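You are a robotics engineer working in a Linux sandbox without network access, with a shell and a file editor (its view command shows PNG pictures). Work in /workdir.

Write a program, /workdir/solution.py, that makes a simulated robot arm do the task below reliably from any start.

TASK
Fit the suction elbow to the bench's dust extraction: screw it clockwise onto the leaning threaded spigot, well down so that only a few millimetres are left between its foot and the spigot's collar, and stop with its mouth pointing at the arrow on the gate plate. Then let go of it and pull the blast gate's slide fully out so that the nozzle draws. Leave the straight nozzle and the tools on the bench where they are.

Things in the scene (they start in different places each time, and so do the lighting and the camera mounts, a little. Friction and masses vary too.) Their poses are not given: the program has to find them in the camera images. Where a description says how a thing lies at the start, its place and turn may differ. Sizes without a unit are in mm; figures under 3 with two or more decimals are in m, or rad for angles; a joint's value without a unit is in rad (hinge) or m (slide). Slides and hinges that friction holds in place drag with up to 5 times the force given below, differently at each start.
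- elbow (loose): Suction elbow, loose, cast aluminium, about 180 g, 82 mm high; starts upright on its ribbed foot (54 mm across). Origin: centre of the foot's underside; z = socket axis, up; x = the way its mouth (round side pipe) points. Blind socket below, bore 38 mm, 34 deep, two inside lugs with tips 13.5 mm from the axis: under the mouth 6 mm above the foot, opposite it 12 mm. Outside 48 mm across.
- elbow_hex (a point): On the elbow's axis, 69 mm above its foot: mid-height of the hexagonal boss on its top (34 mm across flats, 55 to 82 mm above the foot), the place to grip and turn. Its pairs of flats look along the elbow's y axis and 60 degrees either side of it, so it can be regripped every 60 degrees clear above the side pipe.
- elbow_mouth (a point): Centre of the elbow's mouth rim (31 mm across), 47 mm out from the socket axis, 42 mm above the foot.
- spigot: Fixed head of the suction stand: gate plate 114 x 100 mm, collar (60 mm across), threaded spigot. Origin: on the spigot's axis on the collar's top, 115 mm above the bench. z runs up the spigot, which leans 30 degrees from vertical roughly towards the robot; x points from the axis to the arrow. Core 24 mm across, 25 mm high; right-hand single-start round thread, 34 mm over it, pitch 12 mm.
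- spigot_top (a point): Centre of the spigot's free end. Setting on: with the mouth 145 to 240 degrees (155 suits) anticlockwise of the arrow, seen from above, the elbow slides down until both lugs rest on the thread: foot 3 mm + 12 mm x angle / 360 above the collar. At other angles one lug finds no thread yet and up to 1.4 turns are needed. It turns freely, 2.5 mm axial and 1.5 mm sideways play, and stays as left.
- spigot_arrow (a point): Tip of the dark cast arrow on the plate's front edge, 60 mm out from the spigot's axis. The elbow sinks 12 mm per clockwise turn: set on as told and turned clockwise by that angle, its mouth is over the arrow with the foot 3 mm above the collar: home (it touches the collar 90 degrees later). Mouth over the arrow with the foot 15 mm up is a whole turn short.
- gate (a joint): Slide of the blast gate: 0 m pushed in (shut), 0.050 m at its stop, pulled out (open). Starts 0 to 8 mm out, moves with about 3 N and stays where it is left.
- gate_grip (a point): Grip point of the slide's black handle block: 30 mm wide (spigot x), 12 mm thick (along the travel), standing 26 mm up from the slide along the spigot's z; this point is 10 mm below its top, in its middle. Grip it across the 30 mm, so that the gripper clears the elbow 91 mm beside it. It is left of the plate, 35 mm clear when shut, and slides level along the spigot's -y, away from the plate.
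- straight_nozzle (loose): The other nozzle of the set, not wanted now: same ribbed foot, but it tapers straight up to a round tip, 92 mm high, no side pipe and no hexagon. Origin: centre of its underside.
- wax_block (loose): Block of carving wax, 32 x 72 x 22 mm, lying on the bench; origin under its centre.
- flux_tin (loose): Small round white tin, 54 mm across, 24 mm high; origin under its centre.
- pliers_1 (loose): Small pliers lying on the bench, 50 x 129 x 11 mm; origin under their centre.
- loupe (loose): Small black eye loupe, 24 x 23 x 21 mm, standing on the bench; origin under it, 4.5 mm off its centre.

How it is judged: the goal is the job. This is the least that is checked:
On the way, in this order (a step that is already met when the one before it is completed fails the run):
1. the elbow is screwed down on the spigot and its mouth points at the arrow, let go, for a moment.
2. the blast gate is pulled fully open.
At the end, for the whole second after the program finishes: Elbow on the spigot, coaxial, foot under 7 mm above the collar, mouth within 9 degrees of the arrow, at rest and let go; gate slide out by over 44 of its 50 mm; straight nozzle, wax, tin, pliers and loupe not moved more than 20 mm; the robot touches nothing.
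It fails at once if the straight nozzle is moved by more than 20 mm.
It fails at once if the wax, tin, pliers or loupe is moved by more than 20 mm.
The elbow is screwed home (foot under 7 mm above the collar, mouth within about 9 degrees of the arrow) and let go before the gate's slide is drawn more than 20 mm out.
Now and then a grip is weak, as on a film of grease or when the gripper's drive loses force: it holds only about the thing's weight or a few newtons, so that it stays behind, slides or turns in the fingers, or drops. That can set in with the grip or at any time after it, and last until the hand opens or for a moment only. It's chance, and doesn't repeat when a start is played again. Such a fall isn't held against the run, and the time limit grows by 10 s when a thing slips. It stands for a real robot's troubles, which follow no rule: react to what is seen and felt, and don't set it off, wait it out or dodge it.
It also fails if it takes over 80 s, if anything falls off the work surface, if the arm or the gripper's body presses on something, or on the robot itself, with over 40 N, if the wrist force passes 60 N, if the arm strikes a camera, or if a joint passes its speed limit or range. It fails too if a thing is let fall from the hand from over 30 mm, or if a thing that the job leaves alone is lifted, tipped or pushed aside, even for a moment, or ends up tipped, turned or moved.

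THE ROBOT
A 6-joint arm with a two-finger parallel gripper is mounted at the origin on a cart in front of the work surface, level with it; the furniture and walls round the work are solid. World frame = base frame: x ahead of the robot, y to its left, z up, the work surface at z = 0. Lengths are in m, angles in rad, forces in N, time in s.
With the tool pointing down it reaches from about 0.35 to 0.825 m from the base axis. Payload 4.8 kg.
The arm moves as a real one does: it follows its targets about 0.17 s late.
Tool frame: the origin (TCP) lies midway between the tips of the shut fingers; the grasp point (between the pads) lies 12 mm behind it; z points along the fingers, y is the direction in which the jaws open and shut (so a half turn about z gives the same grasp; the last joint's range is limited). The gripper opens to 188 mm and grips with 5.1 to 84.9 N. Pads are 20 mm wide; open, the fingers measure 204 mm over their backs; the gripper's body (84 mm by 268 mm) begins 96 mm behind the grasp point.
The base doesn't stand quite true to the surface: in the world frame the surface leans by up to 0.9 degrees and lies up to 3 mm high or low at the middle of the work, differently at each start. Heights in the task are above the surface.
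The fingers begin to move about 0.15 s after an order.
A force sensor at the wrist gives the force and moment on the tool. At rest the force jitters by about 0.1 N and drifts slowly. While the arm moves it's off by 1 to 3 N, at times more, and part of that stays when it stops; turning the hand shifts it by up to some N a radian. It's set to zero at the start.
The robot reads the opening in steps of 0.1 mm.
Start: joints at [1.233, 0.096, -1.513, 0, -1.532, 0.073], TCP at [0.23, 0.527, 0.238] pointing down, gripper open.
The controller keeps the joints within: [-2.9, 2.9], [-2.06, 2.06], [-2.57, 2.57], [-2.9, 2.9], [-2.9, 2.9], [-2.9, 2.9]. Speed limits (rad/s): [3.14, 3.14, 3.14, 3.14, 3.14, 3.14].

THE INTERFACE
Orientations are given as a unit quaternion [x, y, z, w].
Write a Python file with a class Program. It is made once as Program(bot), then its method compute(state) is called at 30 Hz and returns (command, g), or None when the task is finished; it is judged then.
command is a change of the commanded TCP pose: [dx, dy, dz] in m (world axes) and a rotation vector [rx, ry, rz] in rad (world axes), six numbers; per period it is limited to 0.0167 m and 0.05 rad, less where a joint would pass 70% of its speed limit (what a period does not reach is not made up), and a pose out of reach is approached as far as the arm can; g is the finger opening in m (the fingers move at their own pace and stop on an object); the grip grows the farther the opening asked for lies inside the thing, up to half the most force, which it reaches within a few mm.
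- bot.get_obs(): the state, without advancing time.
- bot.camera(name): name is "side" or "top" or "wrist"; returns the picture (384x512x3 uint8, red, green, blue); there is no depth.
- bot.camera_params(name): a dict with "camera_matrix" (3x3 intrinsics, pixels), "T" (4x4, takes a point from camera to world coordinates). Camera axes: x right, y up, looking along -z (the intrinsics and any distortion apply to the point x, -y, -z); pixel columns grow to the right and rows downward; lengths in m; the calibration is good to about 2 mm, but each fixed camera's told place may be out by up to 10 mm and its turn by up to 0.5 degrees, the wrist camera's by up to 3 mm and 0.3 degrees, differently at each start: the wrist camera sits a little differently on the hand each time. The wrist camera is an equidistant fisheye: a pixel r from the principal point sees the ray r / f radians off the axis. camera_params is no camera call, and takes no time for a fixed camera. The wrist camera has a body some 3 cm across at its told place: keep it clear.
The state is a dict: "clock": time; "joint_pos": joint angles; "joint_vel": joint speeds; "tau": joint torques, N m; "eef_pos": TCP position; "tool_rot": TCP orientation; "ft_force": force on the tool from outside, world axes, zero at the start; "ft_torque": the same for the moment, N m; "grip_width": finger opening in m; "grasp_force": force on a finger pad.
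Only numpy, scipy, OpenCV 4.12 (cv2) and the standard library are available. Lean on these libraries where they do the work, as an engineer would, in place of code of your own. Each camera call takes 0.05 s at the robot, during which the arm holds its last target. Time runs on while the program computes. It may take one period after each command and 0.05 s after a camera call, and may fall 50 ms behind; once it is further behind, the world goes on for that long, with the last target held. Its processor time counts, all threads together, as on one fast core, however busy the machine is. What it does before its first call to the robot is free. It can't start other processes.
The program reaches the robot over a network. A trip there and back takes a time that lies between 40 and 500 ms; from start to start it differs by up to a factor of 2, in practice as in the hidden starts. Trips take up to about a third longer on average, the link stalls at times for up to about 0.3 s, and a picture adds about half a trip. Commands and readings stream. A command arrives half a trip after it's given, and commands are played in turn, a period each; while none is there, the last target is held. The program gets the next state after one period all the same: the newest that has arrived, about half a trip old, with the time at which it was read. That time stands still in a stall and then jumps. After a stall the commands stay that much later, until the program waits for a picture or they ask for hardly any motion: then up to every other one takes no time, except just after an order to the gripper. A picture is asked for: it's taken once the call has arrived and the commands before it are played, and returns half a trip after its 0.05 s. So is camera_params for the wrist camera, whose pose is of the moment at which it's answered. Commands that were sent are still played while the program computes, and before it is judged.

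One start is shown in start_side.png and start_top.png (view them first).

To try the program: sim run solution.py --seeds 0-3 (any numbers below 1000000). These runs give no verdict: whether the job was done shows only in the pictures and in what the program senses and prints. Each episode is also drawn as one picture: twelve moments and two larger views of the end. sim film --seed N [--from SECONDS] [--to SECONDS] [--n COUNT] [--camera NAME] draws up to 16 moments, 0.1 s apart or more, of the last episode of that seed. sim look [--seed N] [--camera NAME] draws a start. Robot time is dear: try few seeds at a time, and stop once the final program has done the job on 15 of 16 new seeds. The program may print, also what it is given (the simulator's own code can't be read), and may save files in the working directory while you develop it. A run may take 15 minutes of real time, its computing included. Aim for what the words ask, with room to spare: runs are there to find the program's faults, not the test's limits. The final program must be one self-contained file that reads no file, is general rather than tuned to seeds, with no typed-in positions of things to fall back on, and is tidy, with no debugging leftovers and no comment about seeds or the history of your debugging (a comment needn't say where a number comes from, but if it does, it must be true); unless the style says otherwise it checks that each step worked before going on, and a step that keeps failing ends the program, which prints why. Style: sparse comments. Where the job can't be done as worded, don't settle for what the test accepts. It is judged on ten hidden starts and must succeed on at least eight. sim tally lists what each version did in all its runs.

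View /workdir/start_side.png

View /workdir/start_top.png

```bash
cd /workdir; ls -la; sim --help; sim run --help; sim look --help; sim film --help; nproc; python3 -c "import cv2,scipy,numpy;print(cv2.__version__,scipy.__version__,numpy.__version__)"; python3 -c "import matplotlib"
```

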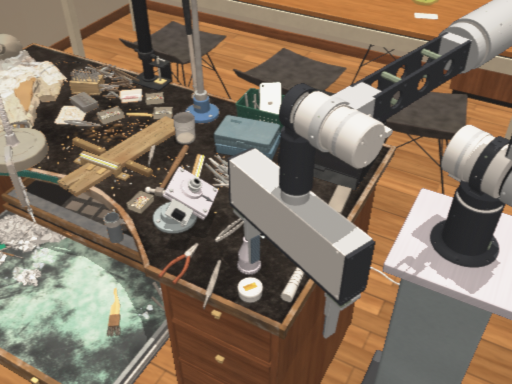

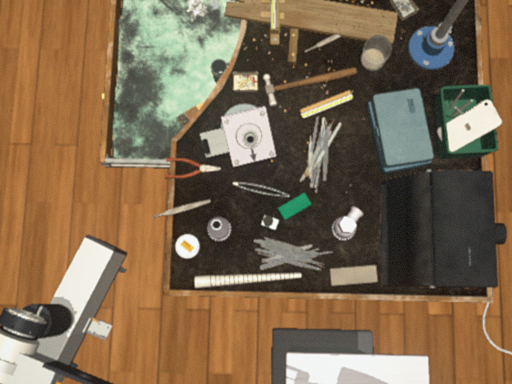

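```text
total 656
drwxr-xr-x  3 agent agent   4096 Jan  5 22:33 .
drwxr-xr-x 23 root  root    4096 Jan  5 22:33 ..
drwxr-xr-x  2 agent agent   4096 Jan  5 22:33 pics
-rw-r--r--  1 agent agent 299956 Jan  1  1970 start_side.png
-rw-r--r--  1 agent agent 352832 Jan  1  1970 start_top.png
usage: sim [-h] {run,look,film,tally} ...

positional arguments:
  {run,look,film,tally}

options:
  -h, --help            show this help message and exit
usage: sim run [-h] [--seeds SEEDS] [--film] program

positional arguments:
  program

options:
  -h, --help     show this help message and exit
  --seeds SEEDS
  --film
usage: sim look [-h] [--seed SEED] [--camera CAMERA]

options:
  -h, --help       show this help message and exit
  --seed SEED
  --camera CAMERA
usage: sim film [-h] [--seed SEED] [--from START] [--to STOP] [--n N]
                [--camera CAMERA]

options:
  -h, --help       show this help message and exit
  --seed SEED
  --from START
  --to STOP
  --n N
  --camera CAMERA
4
4.12.0 1.16.1 2.3.5
Traceback (most recent call last):
  File "<string>", line 1, in <module>
    import matplotlib
ModuleNotFoundError: No module named 'matplotlib'
```

```bash
cd /workdir; for s in 1 2 3 4 5 6; do sim look --seed $s --camera top; done; sim look --seed 1 --camera wrist; sim look --seed 1; ls pics; sim tally
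```

```text
picture: /workdir/pics/look_1.png
picture: /workdir/pics/look_2.png
picture: /workdir/pics/look_3.png
picture: /workdir/pics/look_4.png
picture: /workdir/pics/look_5.png
picture: /workdir/pics/look_6.png
picture: /workdir/pics/look_7.png
picture: /workdir/pics/look_8.png
look_1.png
look_2.png
look_3.png
look_4.png
look_5.png
look_6.png
look_7.png
look_8.png
no runs yet
```

```bash
cd /workdir; python3 -c "
import cv2,numpy as np
I=[cv2.imread(f'pics/look_{i}.png') for i in range(1,9)]
print([i.shape for i in I])
cv2.imwrite('m.png',np.vstack([np.hstack(I[0:3]),np.hstack(I[3:6])]))
"
```

View /workdir/m.png

View /workdir/pics/look_7.png

View /workdir/pics/look_8.png

```text
[(384, 512, 3), (384, 512, 3), (384, 512, 3), (384, 512, 3), (384, 512, 3), (384, 512, 3), (384, 512, 3), (384, 512, 3)]
```

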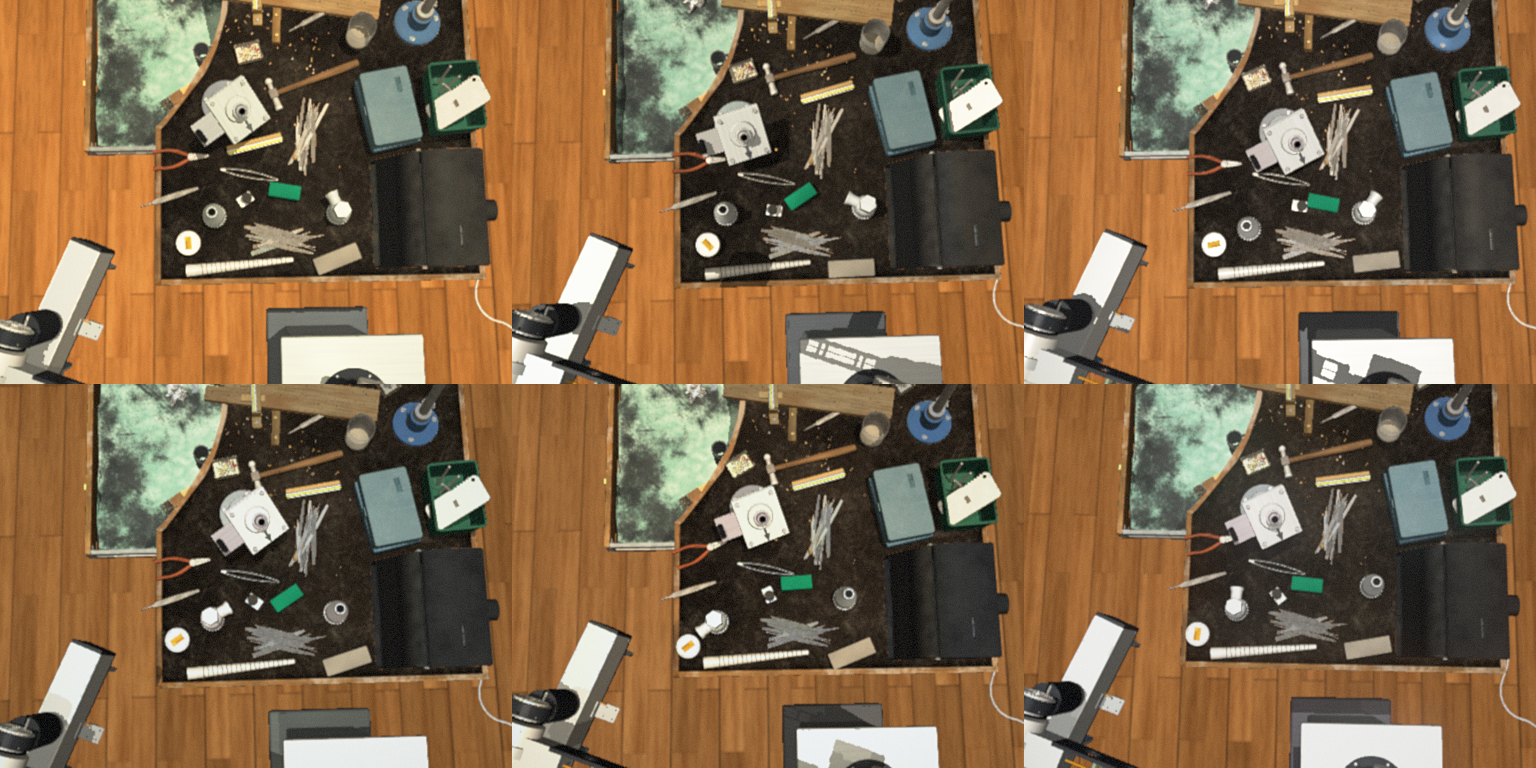

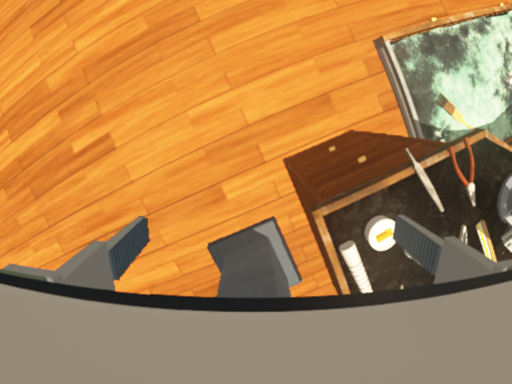

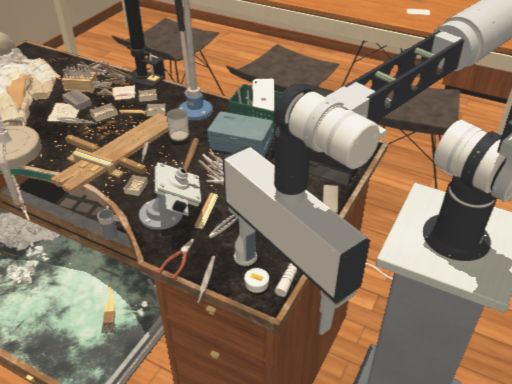

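```bash
cd /workdir; mkdir -p d; cat > probe0.py <<'E'
import numpy as np, pickle, time, os
np.set_printoptions(precision=4,suppress=True,linewidth=150)
class Program:
    def __init__(s,bot): s.bot=bot
    def compute(s,st):
        print(st); D={'st':st}
        for n in ['top','side','wrist']:
            D[n]=(s.bot.camera(n),s.bot.camera_params(n)); print(n,D[n][1],s.bot.get_obs()['clock'])
        pickle.dump(D,open(f'd/p0_{time.time_ns()}.pkl','wb'))
        return None
E
sim run probe0.py --seeds 0-1; ls d pics
```

```text
seed 0: ran (1.91 s)
  peaks (forces smoothed over 0.04 s; joint_speed as a share of its limit): {'wrist_N': 0.05, 'joint_speed': 0.0}
  printed:
    {'clock': 0.0, 'joint_pos': array([ 1.2328,  0.1013, -1.5132,  0.0046, -1.5281,  0.0733]), 'joint_vel': array([ 0.0012, -0.0005, -0.0013, -0.0006, -0.0017, -0.0001]), 'tau': array([ -0.0402, -22.8035,  25.7413,  -1.2381,  -0.0308,   0.0071]), 'eef_pos': array([0.2285, 0.529 , 0.2353]), 'tool_rot': array([ 0.8366,  0.5477, -0.0018, -0.0015]), 'ft_force': array([0., 0., 0.]), 'ft_torque': array([-0.0001, -0.0008,  0.0005]), 'grasp_force': 0.0, 'grip_width': 0.188136}
    top {'camera_matrix': array([[611.0722,   0.    , 260.6478],
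           [  0.    , 611.0722, 191.2074],
           [  0.    ,   0.    ,   1.    ]]), 'T': array([[-0.0002,  0.9879, -0.1551,  0.2935],
           [-1.    , -0.0012, -0.0064,  0.2141],
           [-0.0065,  0.1551,  0.9879,  1.4076],
           [ 0.    ,  0.    ,  0.    ,  1.    ]])} 0.1333
    side {'camera_matrix': array([[553.8321,   0.    , 250.1295],
           [  0.    , 553.8321, 192.5497],
           [  0.    ,   0.    ,   1.    ]]), 'T': array([[-0.871 ,  0.3089, -0.382 , -0.0335],
           [-0.4911, -0.5689,  0.6597,  1.0722],
           [-0.0135,  0.7622,  0.6472,  0.9613],
           [ 0.    ,  0.    ,  0.    ,  1.    ]])} 0.3083
    wrist {'camera_matrix': array([[297.3186,   0.    , 251.5722],
           [  0.    , 297.3186, 192.567 ],
           [  0.    ,   0.    ,   1.    ]]), 'T': array([[ 0.9164,  0.3879,  0.0989,  0.2424],
           [-0.4003,  0.8907,  0.2155,  0.6059],
           [-0.0045, -0.2371,  0.9715,  0.4384],
           [ 0.    ,  0.    ,  0.    ,  1.    ]])} 0.5667
seed 1: ran (2.1 s)
  peaks (forces smoothed over 0.04 s; joint_speed as a share of its limit): {'wrist_N': 2.26, 'joint_speed': 0.01}
  printed:
    {'clock': 0.0, 'joint_pos': array([ 1.2366,  0.1009, -1.5195,  0.0044, -1.5282,  0.0736]), 'joint_vel': array([-0.0005, -0.0073,  0.0075, -0.0052,  0.0081,  0.002 ]), 'tau': array([ -0.2724, -22.3266,  19.7141,  -1.2041,   0.0053,   0.0165]), 'eef_pos': array([0.2258, 0.5275, 0.2322]), 'tool_rot': array([ 0.8357,  0.5492, -0.0041,  0.0004]), 'ft_force': array([0., 0., 0.]), 'ft_torque': array([0.0097, 0.0065, 0.0037]), 'grasp_force': 0.0, 'grip_width': 0.188136}
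    top {'camera_matrix': array([[611.0722,   0.    , 260.6478],
           [  0.    , 611.0722, 191.2074],
           [  0.    ,   0.    ,   1.    ]]), 'T': array([[-0.019 ,  0.9927, -0.1191,  0.3053],
           [-0.9998, -0.0185,  0.0048,  0.2178],
           [ 0.0026,  0.1192,  0.9929,  1.3993],
           [ 0.    ,  0.    ,  0.    ,  1.    ]])} 0.1667
    side {'camera_matrix': array([[553.8321,   0.    , 250.1295],
           [  0.    , 553.8321, 192.5497],
           [  0.    ,   0.    ,   1.    ]]), 'T': array([[-0.8808,  0.316 , -0.3526, -0.0039],
           [-0.4734, -0.5759,  0.6665,  1.0856],
           [ 0.0075,  0.754 ,  0.6568,  0.9802],
           [ 0.    ,  0.    ,  0.    ,  1.    ]])} 0.4
    wrist {'camera_matrix': array([[297.3186,   0.    , 251.5722],
           [  0.    , 297.3186, 192.567 ],
           [  0.    ,   0.    ,   1.    ]]), 'T': array([[ 0.9177,  0.3844,  0.1001,  0.2398],
           [-0.3972,  0.8905,  0.2219,  0.6055],
           [-0.0039, -0.2435,  0.9699,  0.4343],
           [ 0.    ,  0.    ,  0.    ,  1.    ]])} 0.7417
2 run
d:
p0_1799188531166401701.pkl
p0_1799188532151418675.pkl

pics:
look_1.png
look_2.png
look_3.png
look_4.png
look_5.png
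look_6.png
look_7.png
look_8.png
```

```bash
cd /workdir; cat > a.py <<'E'
import pickle,glob,numpy as np,cv2
from scipy.spatial.transform import Rotation as Ro
np.set_printoptions(precision=4,suppress=True,linewidth=150)
out=[]
for f in sorted(glob.glob('d/p0*')):
    D=pickle.load(open(f,'rb')); st=D['st']
    T=np.eye(4);T[:3,:3]=Ro.from_quat(st['tool_rot']).as_matrix();T[:3,3]=st['eef_pos']
    print(np.linalg.inv(T)@D['wrist'][1]['T'])
    im,P=D['top']
    def bp(u,v,z):
        K=P['camera_matrix'];d=P['T'][:3,:3]@[(u-K[0,2])/K[0,0],-(v-K[1,2])/K[0,0],-1];o=P['T'][:3,3];return o+d*(z-o[2])/d[2]
    if not out: print(bp(250,139,.137),bp(254,163,.08),bp(346,225,.082),bp(218,228,.09))
    out.append(cv2.resize(im[60:300,150:400,::-1],None,fx=3,fy=3,interpolation=cv2.INTER_CUBIC))
cv2.imwrite('m.png',np.hstack(out))
E
python3 a.py
```

View /workdir/m.png

```text
[[-0.0004  0.9717  0.2363  0.0757]
 [ 1.      0.0004  0.0001 -0.0189]
 [-0.      0.2363 -0.9717 -0.2026]
 [ 0.      0.      0.      1.    ]]
[0.5676 0.2319 0.137 ] [0.5259 0.2247 0.08  ] [0.3865 0.0287 0.082 ] [0.3847 0.3043 0.09  ]
[[-0.0004  0.9718  0.2357  0.0757]
 [ 1.      0.0004  0.0001 -0.0189]
 [-0.      0.2357 -0.9718 -0.203 ]
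 [ 0.      0.      0.      1.    ]]
```

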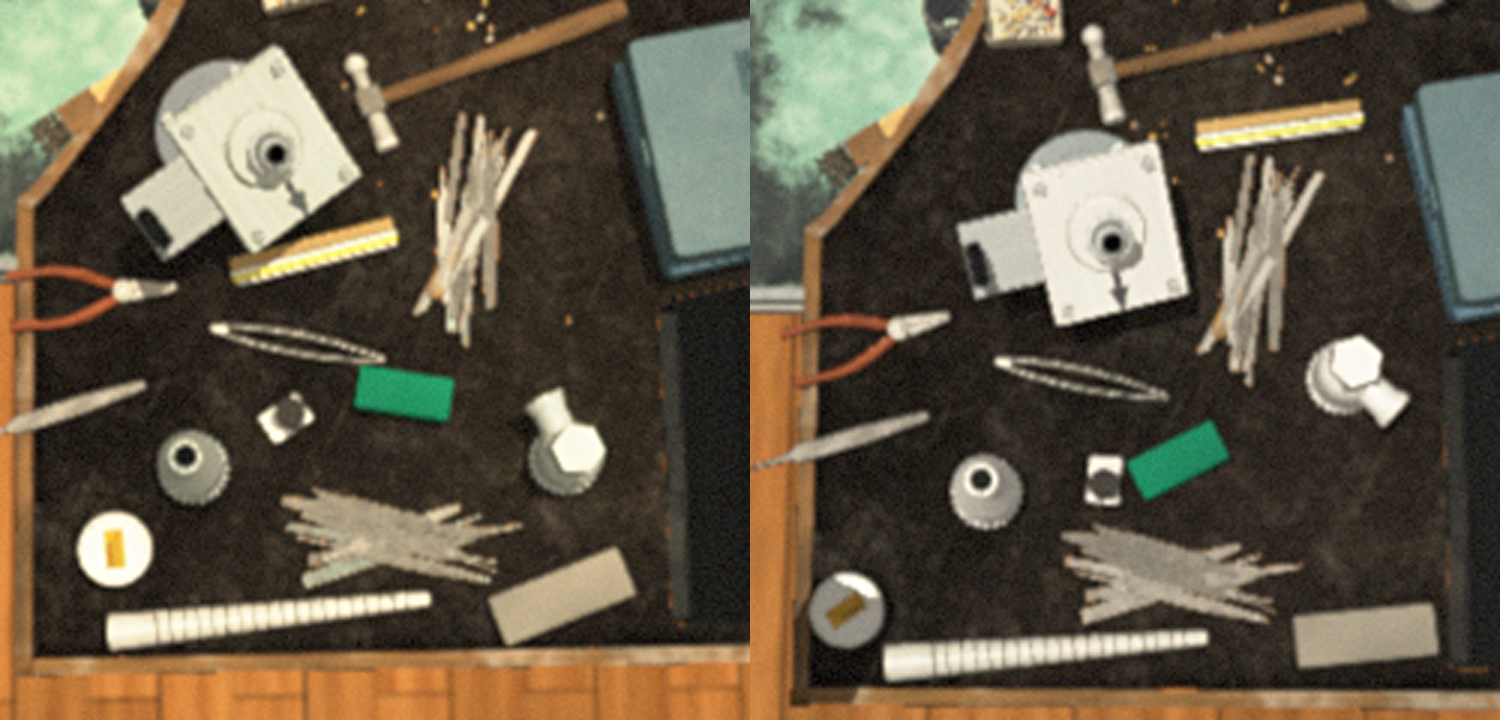

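```bash
cd /workdir; cat > probe1.py <<'E'
import numpy as np, pickle, time, os
from scipy.spatial.transform import Rotation as Ro
np.set_printoptions(precision=4,suppress=True,linewidth=150)
def Rz(a): return Ro.from_rotvec([0,0,a]).as_matrix()
def Ry(a): return Ro.from_rotvec([0,a,0]).as_matrix()
F=np.diag([1.,-1,-1])
class Program:
    def __init__(s,bot): s.bot=bot; s.gen=s.run(); s.log=[]; s.D={'views':[]}; s.g=.188
    def compute(s,st):
        s.st=st
        c=next(s.gen,None)
        if c is None:
            s.D['log']=s.log; pickle.dump(s.D,open(f'd/p1_{s.seed}.pkl','wb')); return None
        s.p=s.p+c[:3]; s.R=Ro.from_rotvec(c[3:]).as_matrix()@s.R
        s.log.append((st,s.p,s.R,s.g))
        return c,s.g
    def move(s,p,R):
        d=p-s.p; r=Ro.from_matrix(R@s.R.T).as_rotvec()
        n=int(30*1.57*max(np.linalg.norm(d)/.35,np.linalg.norm(r)/1.3,.3))
        for k in np.diff((1-np.cos(np.linspace(0,np.pi,n+1)))/2): yield np.r_[d,r]*k
        for _ in range(18): yield np.zeros(6)
        print(s.st['clock'],(s.st['eef_pos']-s.p)*1e3,(Ro.from_quat(s.st['tool_rot'])*Ro.from_matrix(s.R.T)).as_rotvec(),s.st['joint_pos'],s.st['ft_force'])
    def snap(s):
        s.D['views'].append((s.bot.camera('wrist'),s.bot.camera_params('wrist'),s.bot.get_obs()))
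    def run(s):
        s.p=s.st['eef_pos'].copy(); s.R=Ro.from_quat(s.st['tool_rot']).as_matrix()
        P=s.bot.camera_params('top'); s.D['top']=(s.bot.camera('top'),P)
        def bp(u,v,z):
            K=P['camera_matrix'];d=P['T'][:3,:3]@[(u-K[0,2])/K[0,0],-(v-K[1,2])/K[0,0],-1];o=P['T'][:3,3];return o+d*(z-o[2])/d[2]
        s.seed=0 if P['T'][0,3]<.3 else 1
        sp,hx,yaw=[(bp(270.7,140.7,.137),bp(352,180,.082),np.pi+.22),(bp(242,111,.137),bp(342.7,209,.082),np.pi+.58)][s.seed]
        print(sp,hx)
        S=Rz(yaw)@Ry(np.pi/6)
        for a in [np.pi+1.2,np.pi,np.pi-1.9]:
            R=S@Rz(a)@F
            yield from s.move(sp+S[:,2]*.04-R[:,0]*.03,R); s.snap()
        s.g=.1
        for a,h in [(-1.5,.06),(0,.02)]:
            R=Rz(a)@F
            yield from s.move(hx+[0,0,h]-R[:,0]*.03,R); s.snap()
        s.g=0
        yield from s.move(hx+[0,0,.06],R);yield from s.move(s.p,R); s.snap()
        s.D['side']=(s.bot.camera('side'),s.bot.camera_params('side'))
E
sim run probe1.py --seeds 0-1; ls pics
python3 -c "
import cv2,numpy as np,pickle
for k in (0,1):
  I=[v[0][...,::-1] for v in pickle.load(open(f'd/p1_{k}.pkl','rb'))['views']]
  cv2.imwrite(f'm{k}.png',np.vstack([np.hstack(I[0:3]),np.hstack(I[3:6])]))
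"
```

View /workdir/m0.png

View /workdir/m1.png

```text
seed 0: ran (16.93 s)
  peaks (forces smoothed over 0.04 s; joint_speed as a share of its limit): {'wrist_N': 3.8, 'joint_speed': 0.47}
  printed:
    [0.602  0.2008 0.137 ] [0.5264 0.0216 0.082 ]
    3.0 [ 1.1297 -2.7864  3.266 ] [ 0.     -0.0044 -0.0013] [ 0.4014 -0.2772 -2.0996 -0.1287 -0.8029 -0.9526] [-0.228  -0.1608 -0.0715]
    5.2917 [ 1.1032 -1.7357  2.7725] [-0.0035 -0.0017 -0.0017] [ 0.4798 -0.3043 -2.1446 -0.1858 -0.8011  0.3559] [ 0.3123 -0.6057  0.315 ]
    8.4167 [ 0.9453 -1.8985  2.9816] [-0.001   0.0046  0.0008] [ 0.5165 -0.2037 -2.0232 -0.1968 -0.8317  2.2921] [-0.1624 -1.4012  0.0924]
    10.1083 [ 1.1984 -1.6082  3.3181] [-0.0022  0.0038  0.003 ] [ 0.1753  0.0091 -1.7791 -0.0016 -1.3575  1.6726] [-0.0414 -1.4212  0.264 ]
    12.7667 [ 1.474  -1.6045  3.174 ] [-0.0039 -0.0017  0.0004] [ 0.1275 -0.0461 -1.9112 -0.0043 -1.2754  0.1283] [ 0.7024 -0.271   0.0302]
    14.0917 [ 1.1298 -1.8223  2.9608] [-0.0045 -0.0019  0.0007] [ 0.1203  0.004  -1.7852 -0.0048 -1.3511  0.1206] [ 0.3899 -0.2189 -0.0526]
    15.1583 [ 1.098  -1.8788  3.1207] [-0.0046 -0.0013  0.0007] [ 0.1202  0.0044 -1.7845 -0.0048 -1.3519  0.1206] [ 0.4167 -0.261  -0.0977]
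seed 1: ran (17.93 s)
  peaks (forces smoothed over 0.04 s; joint_speed as a share of its limit): {'wrist_N': 2.99, 'joint_speed': 0.46}
  printed:
    [0.6282 0.2478 0.137 ] [0.4212 0.0346 0.082 ]
    3.0333 [ 3.5856 -2.3551  5.8689] [ 0.0077 -0.0004 -0.0025] [ 0.3017 -0.1088 -1.9187  0.194  -0.8309 -1.5684] [ 0.0831  0.2415 -1.4661]
    5.4167 [ 4.1508 -0.0089  6.4214] [ 0.003  -0.0071 -0.0044] [ 0.3619 -0.1715 -1.9978  0.1488 -0.7996 -0.2897] [-0.1261  0.0323 -1.5969]
    8.625 [ 3.7602 -0.3892  6.1939] [-0.006   0.0027 -0.0052] [ 0.4389 -0.108  -1.9045  0.0867 -0.8326  1.7216] [-0.8247  0.392  -1.7244]
    10.775 [ 4.1802 -0.4361  6.4729] [-0.0072  0.0028 -0.0033] [ 0.2536 -0.2617 -2.0194 -0.0064 -1.3884  1.7581] [-0.4689  0.7793 -1.6664]
    13.5167 [ 3.7431 -0.6013  6.3544] [-0.0047 -0.007  -0.0016] [ 0.1973 -0.34   -2.1571 -0.0062 -1.3185  0.2005] [-0.3468  0.1982 -1.2432]
    14.9333 [ 2.4844 -0.534   6.0021] [-0.0044 -0.0041 -0.0029] [ 0.1833 -0.278  -2.0333 -0.0051 -1.3831  0.1871] [-0.6582  0.1842 -1.5765]
    16.0 [ 3.7374 -0.3273  6.1713] [-0.0038 -0.007  -0.0028] [ 0.1832 -0.2776 -2.0327 -0.0051 -1.3804  0.187 ] [-0.5759 -0.1834 -1.7954]
seed 0 drawn, picture: /workdir/pics/film_4_0.png
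seed 1 drawn, picture: /workdir/pics/film_4_1.png
2 run
film_4_0.png
film_4_1.png
look_1.png
look_2.png
look_3.png
look_4.png
look_5.png
look_6.png
look_7.png
look_8.png
```

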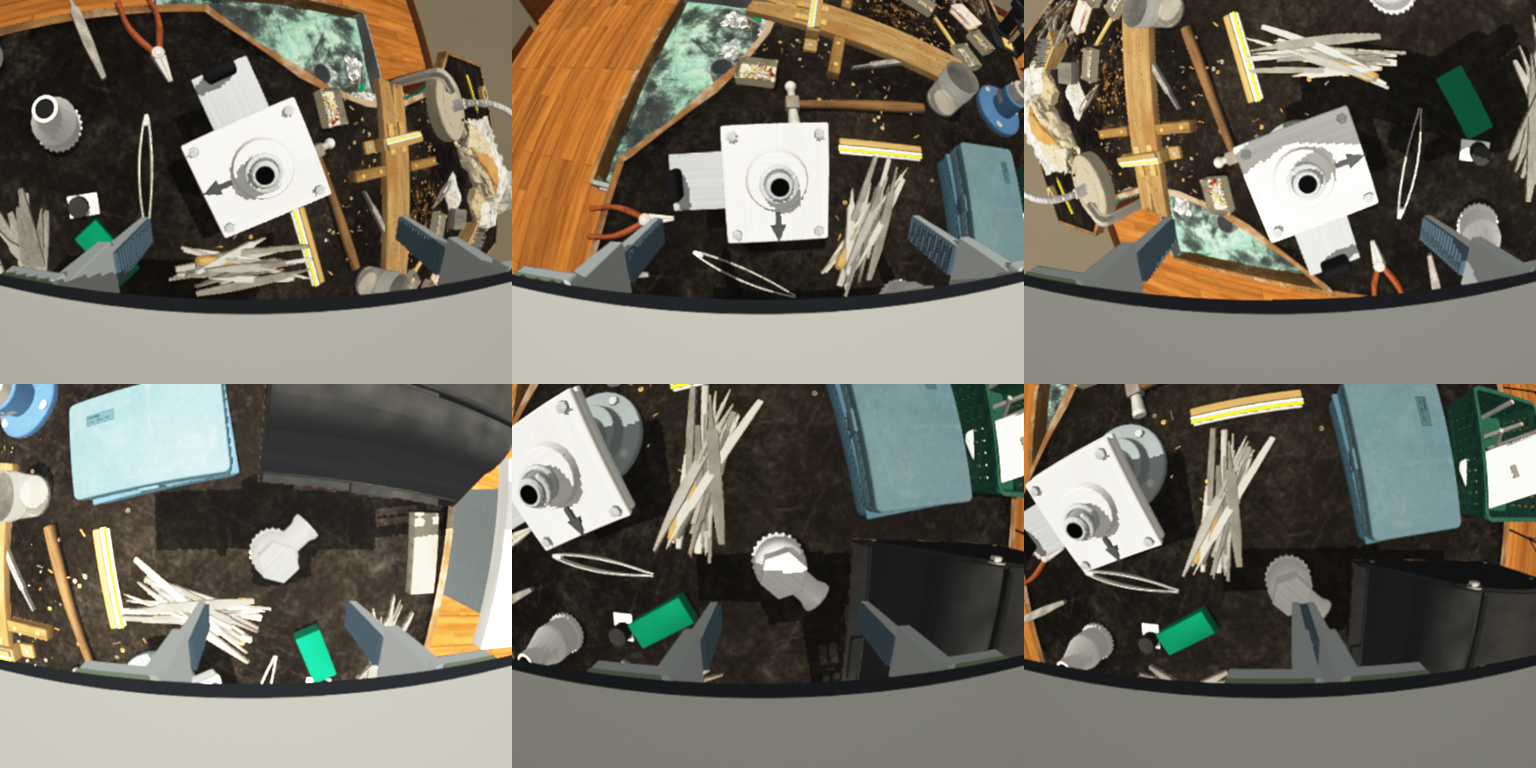

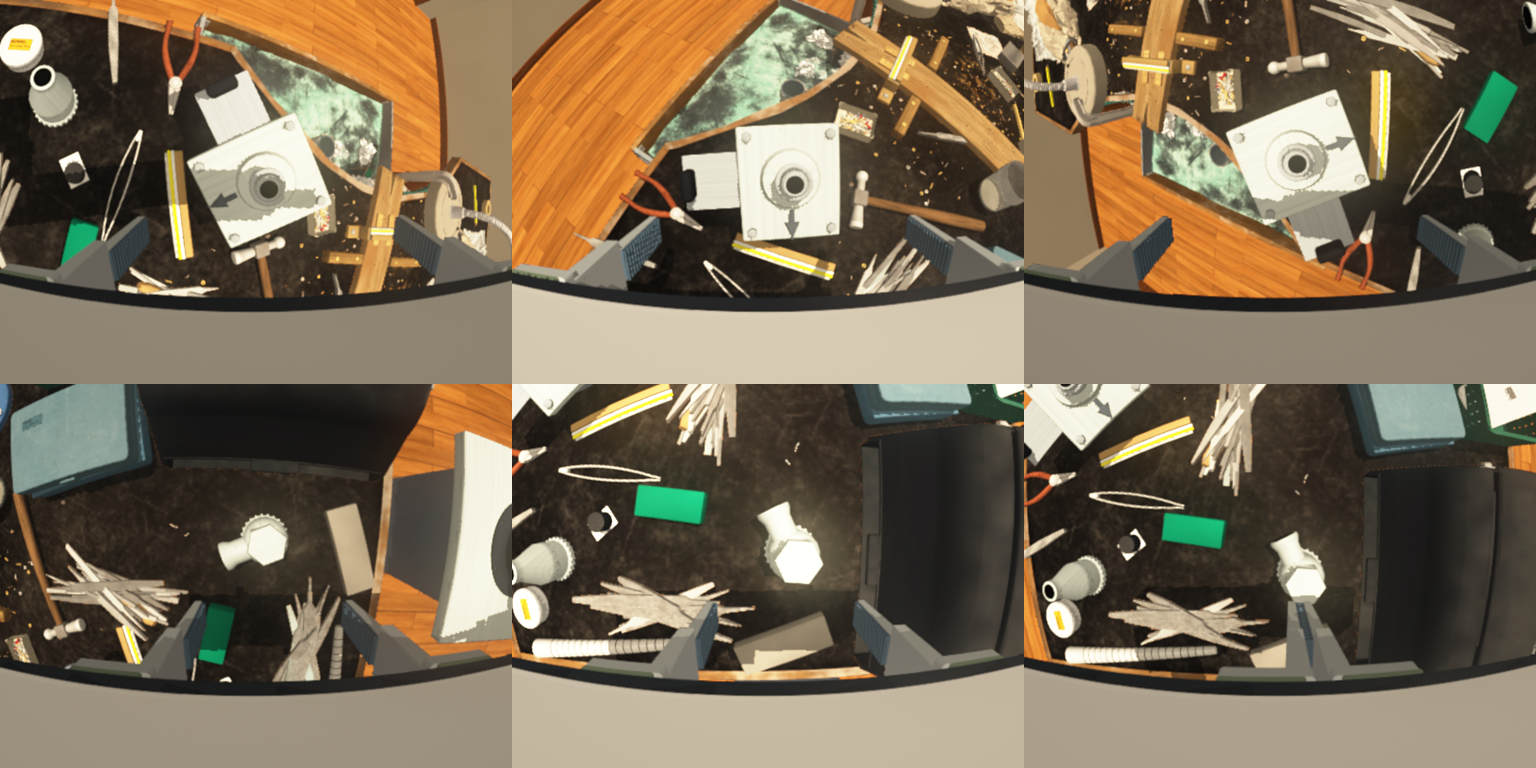

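```bash
cd /workdir; cat > kin.py <<'E'
import pickle,numpy as np,itertools,cv2
from scipy.spatial.transform import Rotation as Ro
from scipy.optimize import least_squares
np.set_printoptions(precision=4,suppress=True,linewidth=150)
for k in (0,1):
    D=pickle.load(open(f'd/p1_{k}.pkl','rb'));L=D['log'][::2]
    Q=np.array([l[0]['joint_pos'] for l in L]);P=np.array([l[0]['eef_pos'] for l in L]);R=Ro.from_quat([l[0]['tool_rot'] for l in L])
    best=[]
    for sg in itertools.product([1,-1],repeat=6):
        r=Ro.identity(len(Q));Rs=[]
        for i,a in enumerate('zyyzyz'): r=r*Ro.from_euler(a,sg[i]*Q[:,i:i+1]);Rs.append(r.as_matrix())
        e=r.inv()*R; best.append(((e*e.mean().inv()).magnitude().mean(),sg,e.mean().as_matrix(),Rs))
    b=min(best,key=lambda b:b[0]);print(b[:3]);Rs=b[3]
    A=np.stack([Rs[0][:,:,2],Rs[0][:,:,0],Rs[0][:,:,1],Rs[1][:,:,2],Rs[1][:,:,0],Rs[2][:,:,2],Rs[2][:,:,0],Rs[3][:,:,1],Rs[4][:,:,2],Rs[4][:,:,0],Rs[5][:,:,0],Rs[5][:,:,1]],-1).reshape(-1,12)
    x=np.linalg.lstsq(A,P.ravel())[0];print(x,np.std(A@x-P.ravel()))
    for im,c,st in D['views']:
        T=np.eye(4);T[:3,:3]=Ro.from_quat(st['tool_rot']).as_matrix();T[:3,3]=st['eef_pos']
        X=np.linalg.inv(T)@c['T'];print(X[:3,3],Ro.from_matrix(X[:3,:3]).as_rotvec())
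    if k:
      for l in D['log'][70:100:2]+D['log'][-62::3]: print(l[0]['clock'],(l[0]['eef_pos']-l[1])*1e3,l[0]['ft_force'],l[0]['ft_torque'],l[0]['grip_width'],l[0]['grasp_force'])
V=[pickle.load(open(f'd/p1_{k}.pkl','rb'))['views'] for k in (0,1)]
z=lambda im,x,y,r:cv2.resize(im[y-r:y+r,x-r:x+r,::-1],(600,600),interpolation=cv2.INTER_CUBIC)
cv2.imwrite('m.png',np.vstack([np.hstack([z(V[0][1][0],240,180,95),z(V[1][2][0],280,175,95),z(V[0][5][0],80,110,80)]),np.hstack([z(V[0][3][0],280,165,50),z(V[1][3][0],255,160,50),z(V[1][4][0],280,160,50)])]))
E
python3 kin.py
```

View /workdir/m.png

View /workdir/pics/film_4_0.png

```text
(np.float64(4.95132911421898e-16), (1, 1, -1, 1, -1, 1), array([[-1., -0., -0.],
       [ 0., -1.,  0.],
       [-0.,  0.,  1.]]))
[ 0.2439  0.      0.0108  0.3863 -0.      0.5367 -0.     -0.0526  0.3692  0.     -0.     -0.    ] 5.504598916867713e-16
[ 0.0757 -0.0189 -0.2029] [2.0947 2.0955 0.2507]
[ 0.0757 -0.0189 -0.203 ] [2.0947 2.0954 0.2506]
[ 0.0757 -0.0189 -0.203 ] [2.0947 2.0955 0.2507]
[ 0.0757 -0.0189 -0.2029] [2.0947 2.0954 0.2506]
[ 0.0757 -0.0189 -0.203 ] [2.0947 2.0954 0.2506]
[ 0.0757 -0.0189 -0.203 ] [2.0947 2.0955 0.2506]
(np.float64(2.312588568456347e-16), (1, 1, -1, 1, -1, 1), array([[-1., -0.,  0.],
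       [ 0., -1., -0.],
       [ 0.,  0.,  1.]]))
[ 0.2439  0.      0.0108  0.3863 -0.      0.5367  0.     -0.0527  0.3692  0.     -0.     -0.    ] 2.9958292809111043e-16
[ 0.0757 -0.0189 -0.203 ] [2.0947 2.0955 0.2506]
[ 0.0757 -0.0189 -0.203 ] [2.0947 2.0954 0.2506]
[ 0.0757 -0.0189 -0.203 ] [2.0947 2.0954 0.2506]
[ 0.0757 -0.0189 -0.203 ] [2.0947 2.0954 0.2506]
[ 0.0757 -0.0189 -0.2029] [2.0947 2.0954 0.2506]
[ 0.0757 -0.0189 -0.203 ] [2.0947 2.0955 0.2506]
2.5 [-10.4249   0.8052   4.7767] [ 0.988   0.1053 -1.6336] [-0.4189  0.503  -0.0325] 0.18803199999999998 0.0
2.5667 [-6.0213 -2.8162  4.0614] [ 0.7117 -0.0876 -2.2199] [-0.4231  0.4995 -0.0111] 0.18803199999999998 0.0
2.6333 [-2.9396 -4.8684  3.701 ] [ 0.3776 -0.4327 -1.5904] [-0.4464  0.5602 -0.0281] 0.18803199999999998 0.0
2.7 [-0.4486 -4.7553  4.3023] [ 0.2719 -0.4674 -1.2029] [-0.4196  0.5307 -0.0082] 0.18803199999999998 0.0
2.7667 [ 1.1953 -3.9382  5.0104] [-0.0784  0.1749 -1.3215] [-0.3937  0.5296 -0.0054] 0.18803199999999998 0.0
2.8333 [ 2.1382 -3.1594  5.4007] [ 0.1362  0.439  -1.5436] [-0.379   0.5495  0.0295] 0.18803199999999998 0.0
2.9 [ 2.8027 -2.7465  5.6359] [-0.19    0.3857 -1.5935] [-0.3771  0.5495  0.0137] 0.18803199999999998 0.0
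2.9667 [ 3.2696 -2.5214  5.7669] [-0.3015  0.1869 -1.5019] [-0.3945  0.5612  0.0001] 0.18803199999999998 0.0
3.0333 [ 3.6245 -2.3742  5.8817] [ 0.0831  0.2415 -1.4661] [-0.3969  0.554  -0.0001] 0.18803199999999998 0.0
3.45 [ 4.2464 -1.0669  6.2637] [-0.1724  0.4193 -1.2974] [-0.3867  0.5628  0.0025] 0.18803199999999998 0.0
3.5167 [ 4.8368 -1.1758  6.5   ] [-0.2288  0.3237 -1.4699] [-0.387   0.5612  0.0132] 0.18803199999999998 0.0
3.5833 [ 5.7212 -1.4709  6.8204] [-0.0002  0.3333 -1.7275] [-0.3863  0.5662  0.0038] 0.18803199999999998 0.0
3.65 [ 6.8718 -1.8782  7.2182] [ 0.089   0.2777 -1.9266] [-0.3981  0.5597  0.0175] 0.18803199999999998 0.0
3.7167 [ 8.2961 -2.2747  7.7365] [ 0.165   0.2448 -1.7485] [-0.4055  0.5736  0.0144] 0.18803199999999998 0.0
3.7833 [ 9.9497 -2.5068  8.3751] [ 0.3686  0.7255 -1.7061] [-0.4036  0.562   0.0264] 0.18803199999999998 0.0
13.9333 [ 0.5625 -0.3961  1.9385] [-0.3354  0.1932 -1.4378] [-0.0304  0.0026  0.0042] 0.100048 0.0
14.0333 [-7.8175 -0.3952 -9.2477] [-0.2615  0.2136 -1.5179] [-0.0266 -0.0041  0.0026] 0.100048 0.0
14.1333 [-17.6645  -0.4764 -22.3773] [-0.3596  0.2474 -1.5303] [-0.0184  0.0099  0.0075] 0.100048 0.0
14.2333 [-21.9986  -0.4144 -27.5488] [-1.5808 -0.3463 -1.2734] [-0.0284  0.0801  0.0006] 0.085072 0.0
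14.3333 [-15.2888  -0.1813 -18.8778] [-1.0557 -0.2145 -1.2009] [-0.03    0.0243 -0.017 ] 0.061984 0.0
14.4333 [-6.2865 -0.1416 -7.251 ] [-0.2501  0.5542 -1.4735] [-0.0321 -0.0011 -0.0015] 0.037856 0.0
14.5333 [ 0.6295 -0.0745  1.2642] [-0.2542  0.4541 -1.1588] [-0.0296 -0.0275 -0.007 ] 0.013727999999999999 0.0
14.6333 [4.4642 0.1099 4.6227] [ 0.2255  0.3495 -1.3563] [-0.0268 -0.0291  0.0056] 0.001664 0.0
14.7333 [ 4.498  -0.0651  5.5375] [-0.4428  0.1382 -1.4416] [-0.027   0.0126 -0.0117] 0.000416 0.0
14.8333 [ 3.5589 -0.3166  5.8109] [-0.2466  0.1377 -1.5139] [-0.018  -0.0009  0.0045] 0.000416 0.0
14.9333 [ 2.4844 -0.534   6.0021] [-0.6582  0.1842 -1.5765] [-0.017   0.0032  0.004 ] 0.000416 0.0
15.0333 [ 2.2782 -0.5811  6.0775] [-0.2976 -0.196  -1.5345] [-0.0352 -0.0081 -0.0093] 0.000416 0.0
15.1333 [ 2.358  -0.5708  6.1555] [-0.4683 -0.1182 -1.4611] [-0.0239  0.0102  0.0056] 0.000416 0.0
15.2333 [ 2.5409 -0.559   6.2016] [-0.6491 -0.0361 -1.7478] [-0.0232  0.017  -0.0022] 0.000416 0.0
15.3333 [ 3.014  -0.4599  6.1729] [-0.4501 -0.1022 -1.8608] [-0.0313  0.0126  0.0023] 0.000416 0.0
15.4333 [ 3.2756 -0.4127  6.1482] [-0.4401 -0.1455 -1.4543] [-0.0276  0.0041 -0.0007] 0.000416 0.0
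15.5333 [ 3.4692 -0.3853  6.1829] [-0.4164 -0.0399 -1.7192] [-0.0359  0.0182 -0.01  ] 0.000416 0.0
15.6333 [ 3.5966 -0.3611  6.1987] [-0.4724 -0.1894 -1.8375] [-0.0274  0.0051  0.0012] 0.000416 0.0
15.7333 [ 3.6485 -0.3309  6.1755] [-0.4339 -0.0226 -1.8175] [-0.037   0.0144 -0.0069] 0.000416 0.0
15.8333 [ 3.6931 -0.3437  6.1719] [-0.5012 -0.1023 -1.7459] [-0.0362  0.0046  0.0126] 0.000416 0.0
15.9333 [ 3.7196 -0.3387  6.1779] [-0.5996 -0.0777 -1.745 ] [-0.0285  0.0089 -0.0145] 0.000416 0.0
```

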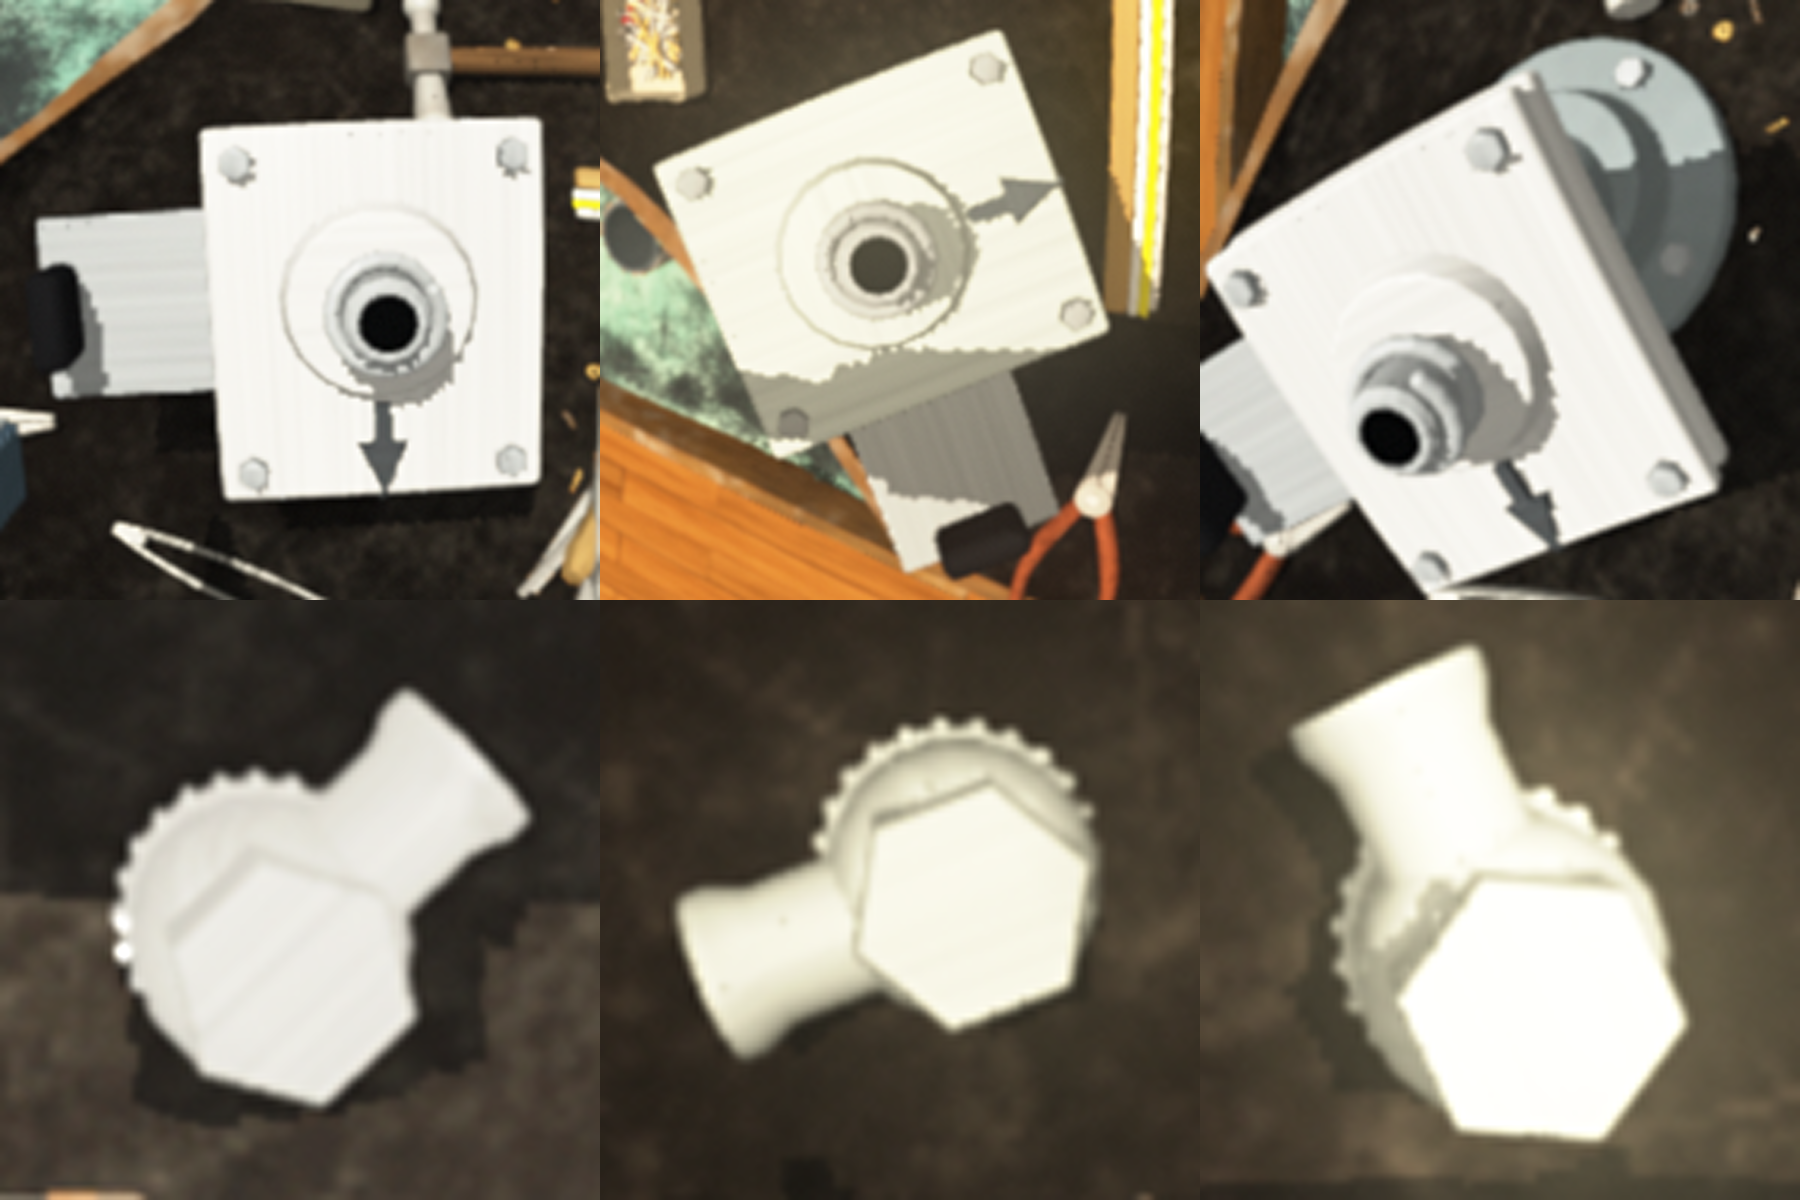

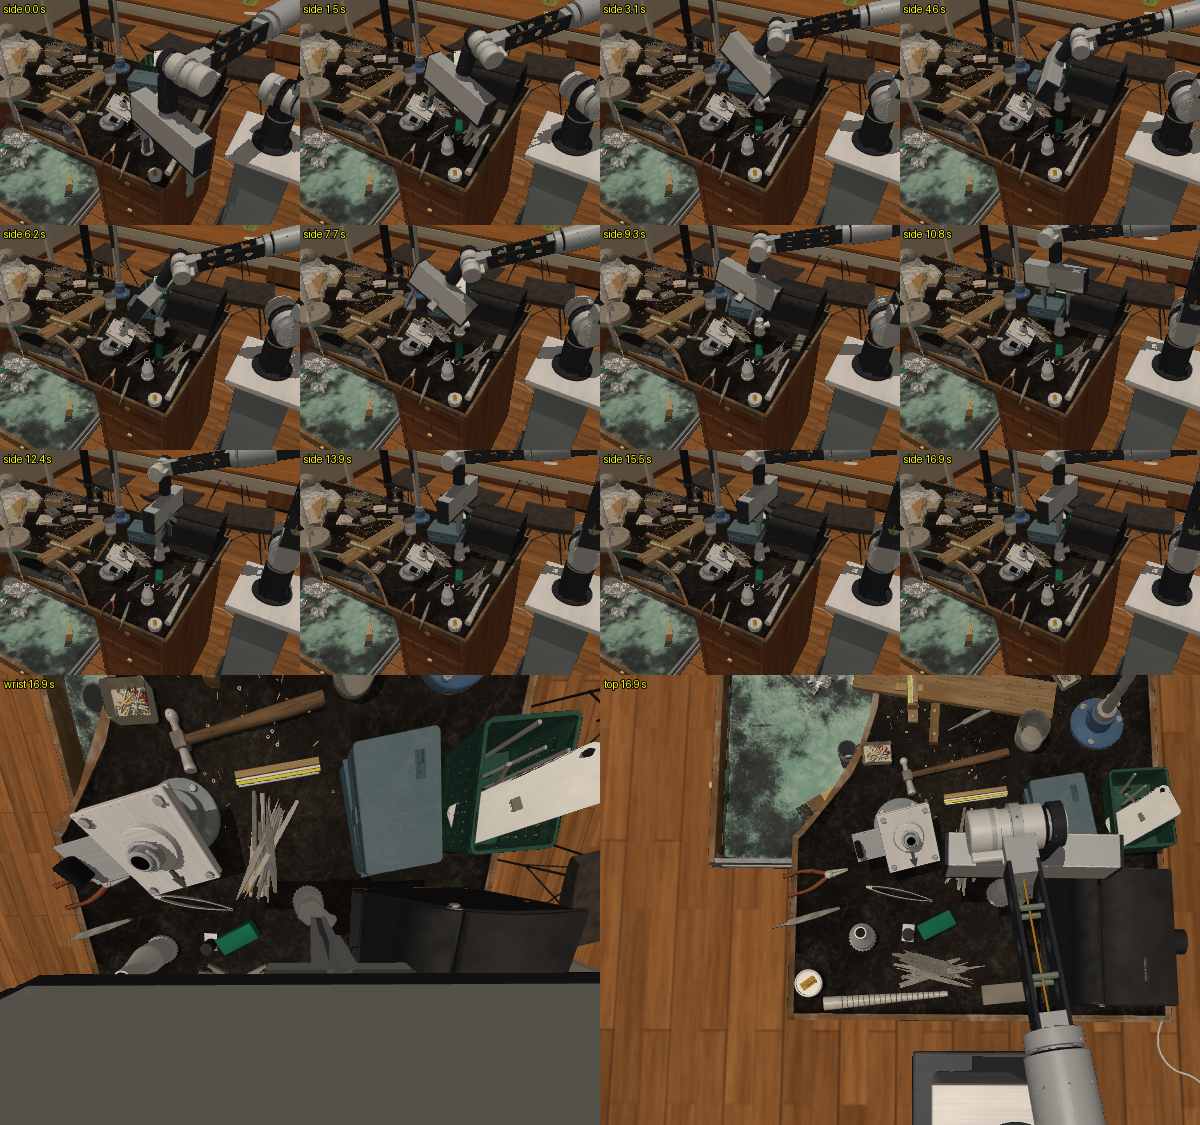

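```bash
cd /workdir; cat > a.py <<'E'
import pickle,numpy as np,cv2
D=pickle.load(open('d/p1_0.pkl','rb'));E=pickle.load(open('d/p1_1.pkl','rb'))
z=lambda im,x,y:cv2.resize(((im[y:y+200,x:x+200,::-1]/255.)**.5*255).astype('uint8'),(600,600),interpolation=cv2.INTER_CUBIC)
cv2.imwrite('m.png',np.vstack([np.hstack([z(D['top'][0],312,130),z(D['side'][0],220,70),z(D['views'][3][0],250,0)]),np.hstack([z(D['views'][4][0],312,120),z(E['views'][4][0],312,20),z(E['views'][5][0],312,60)])]))
E
python3 a.py
```

View /workdir/m.png

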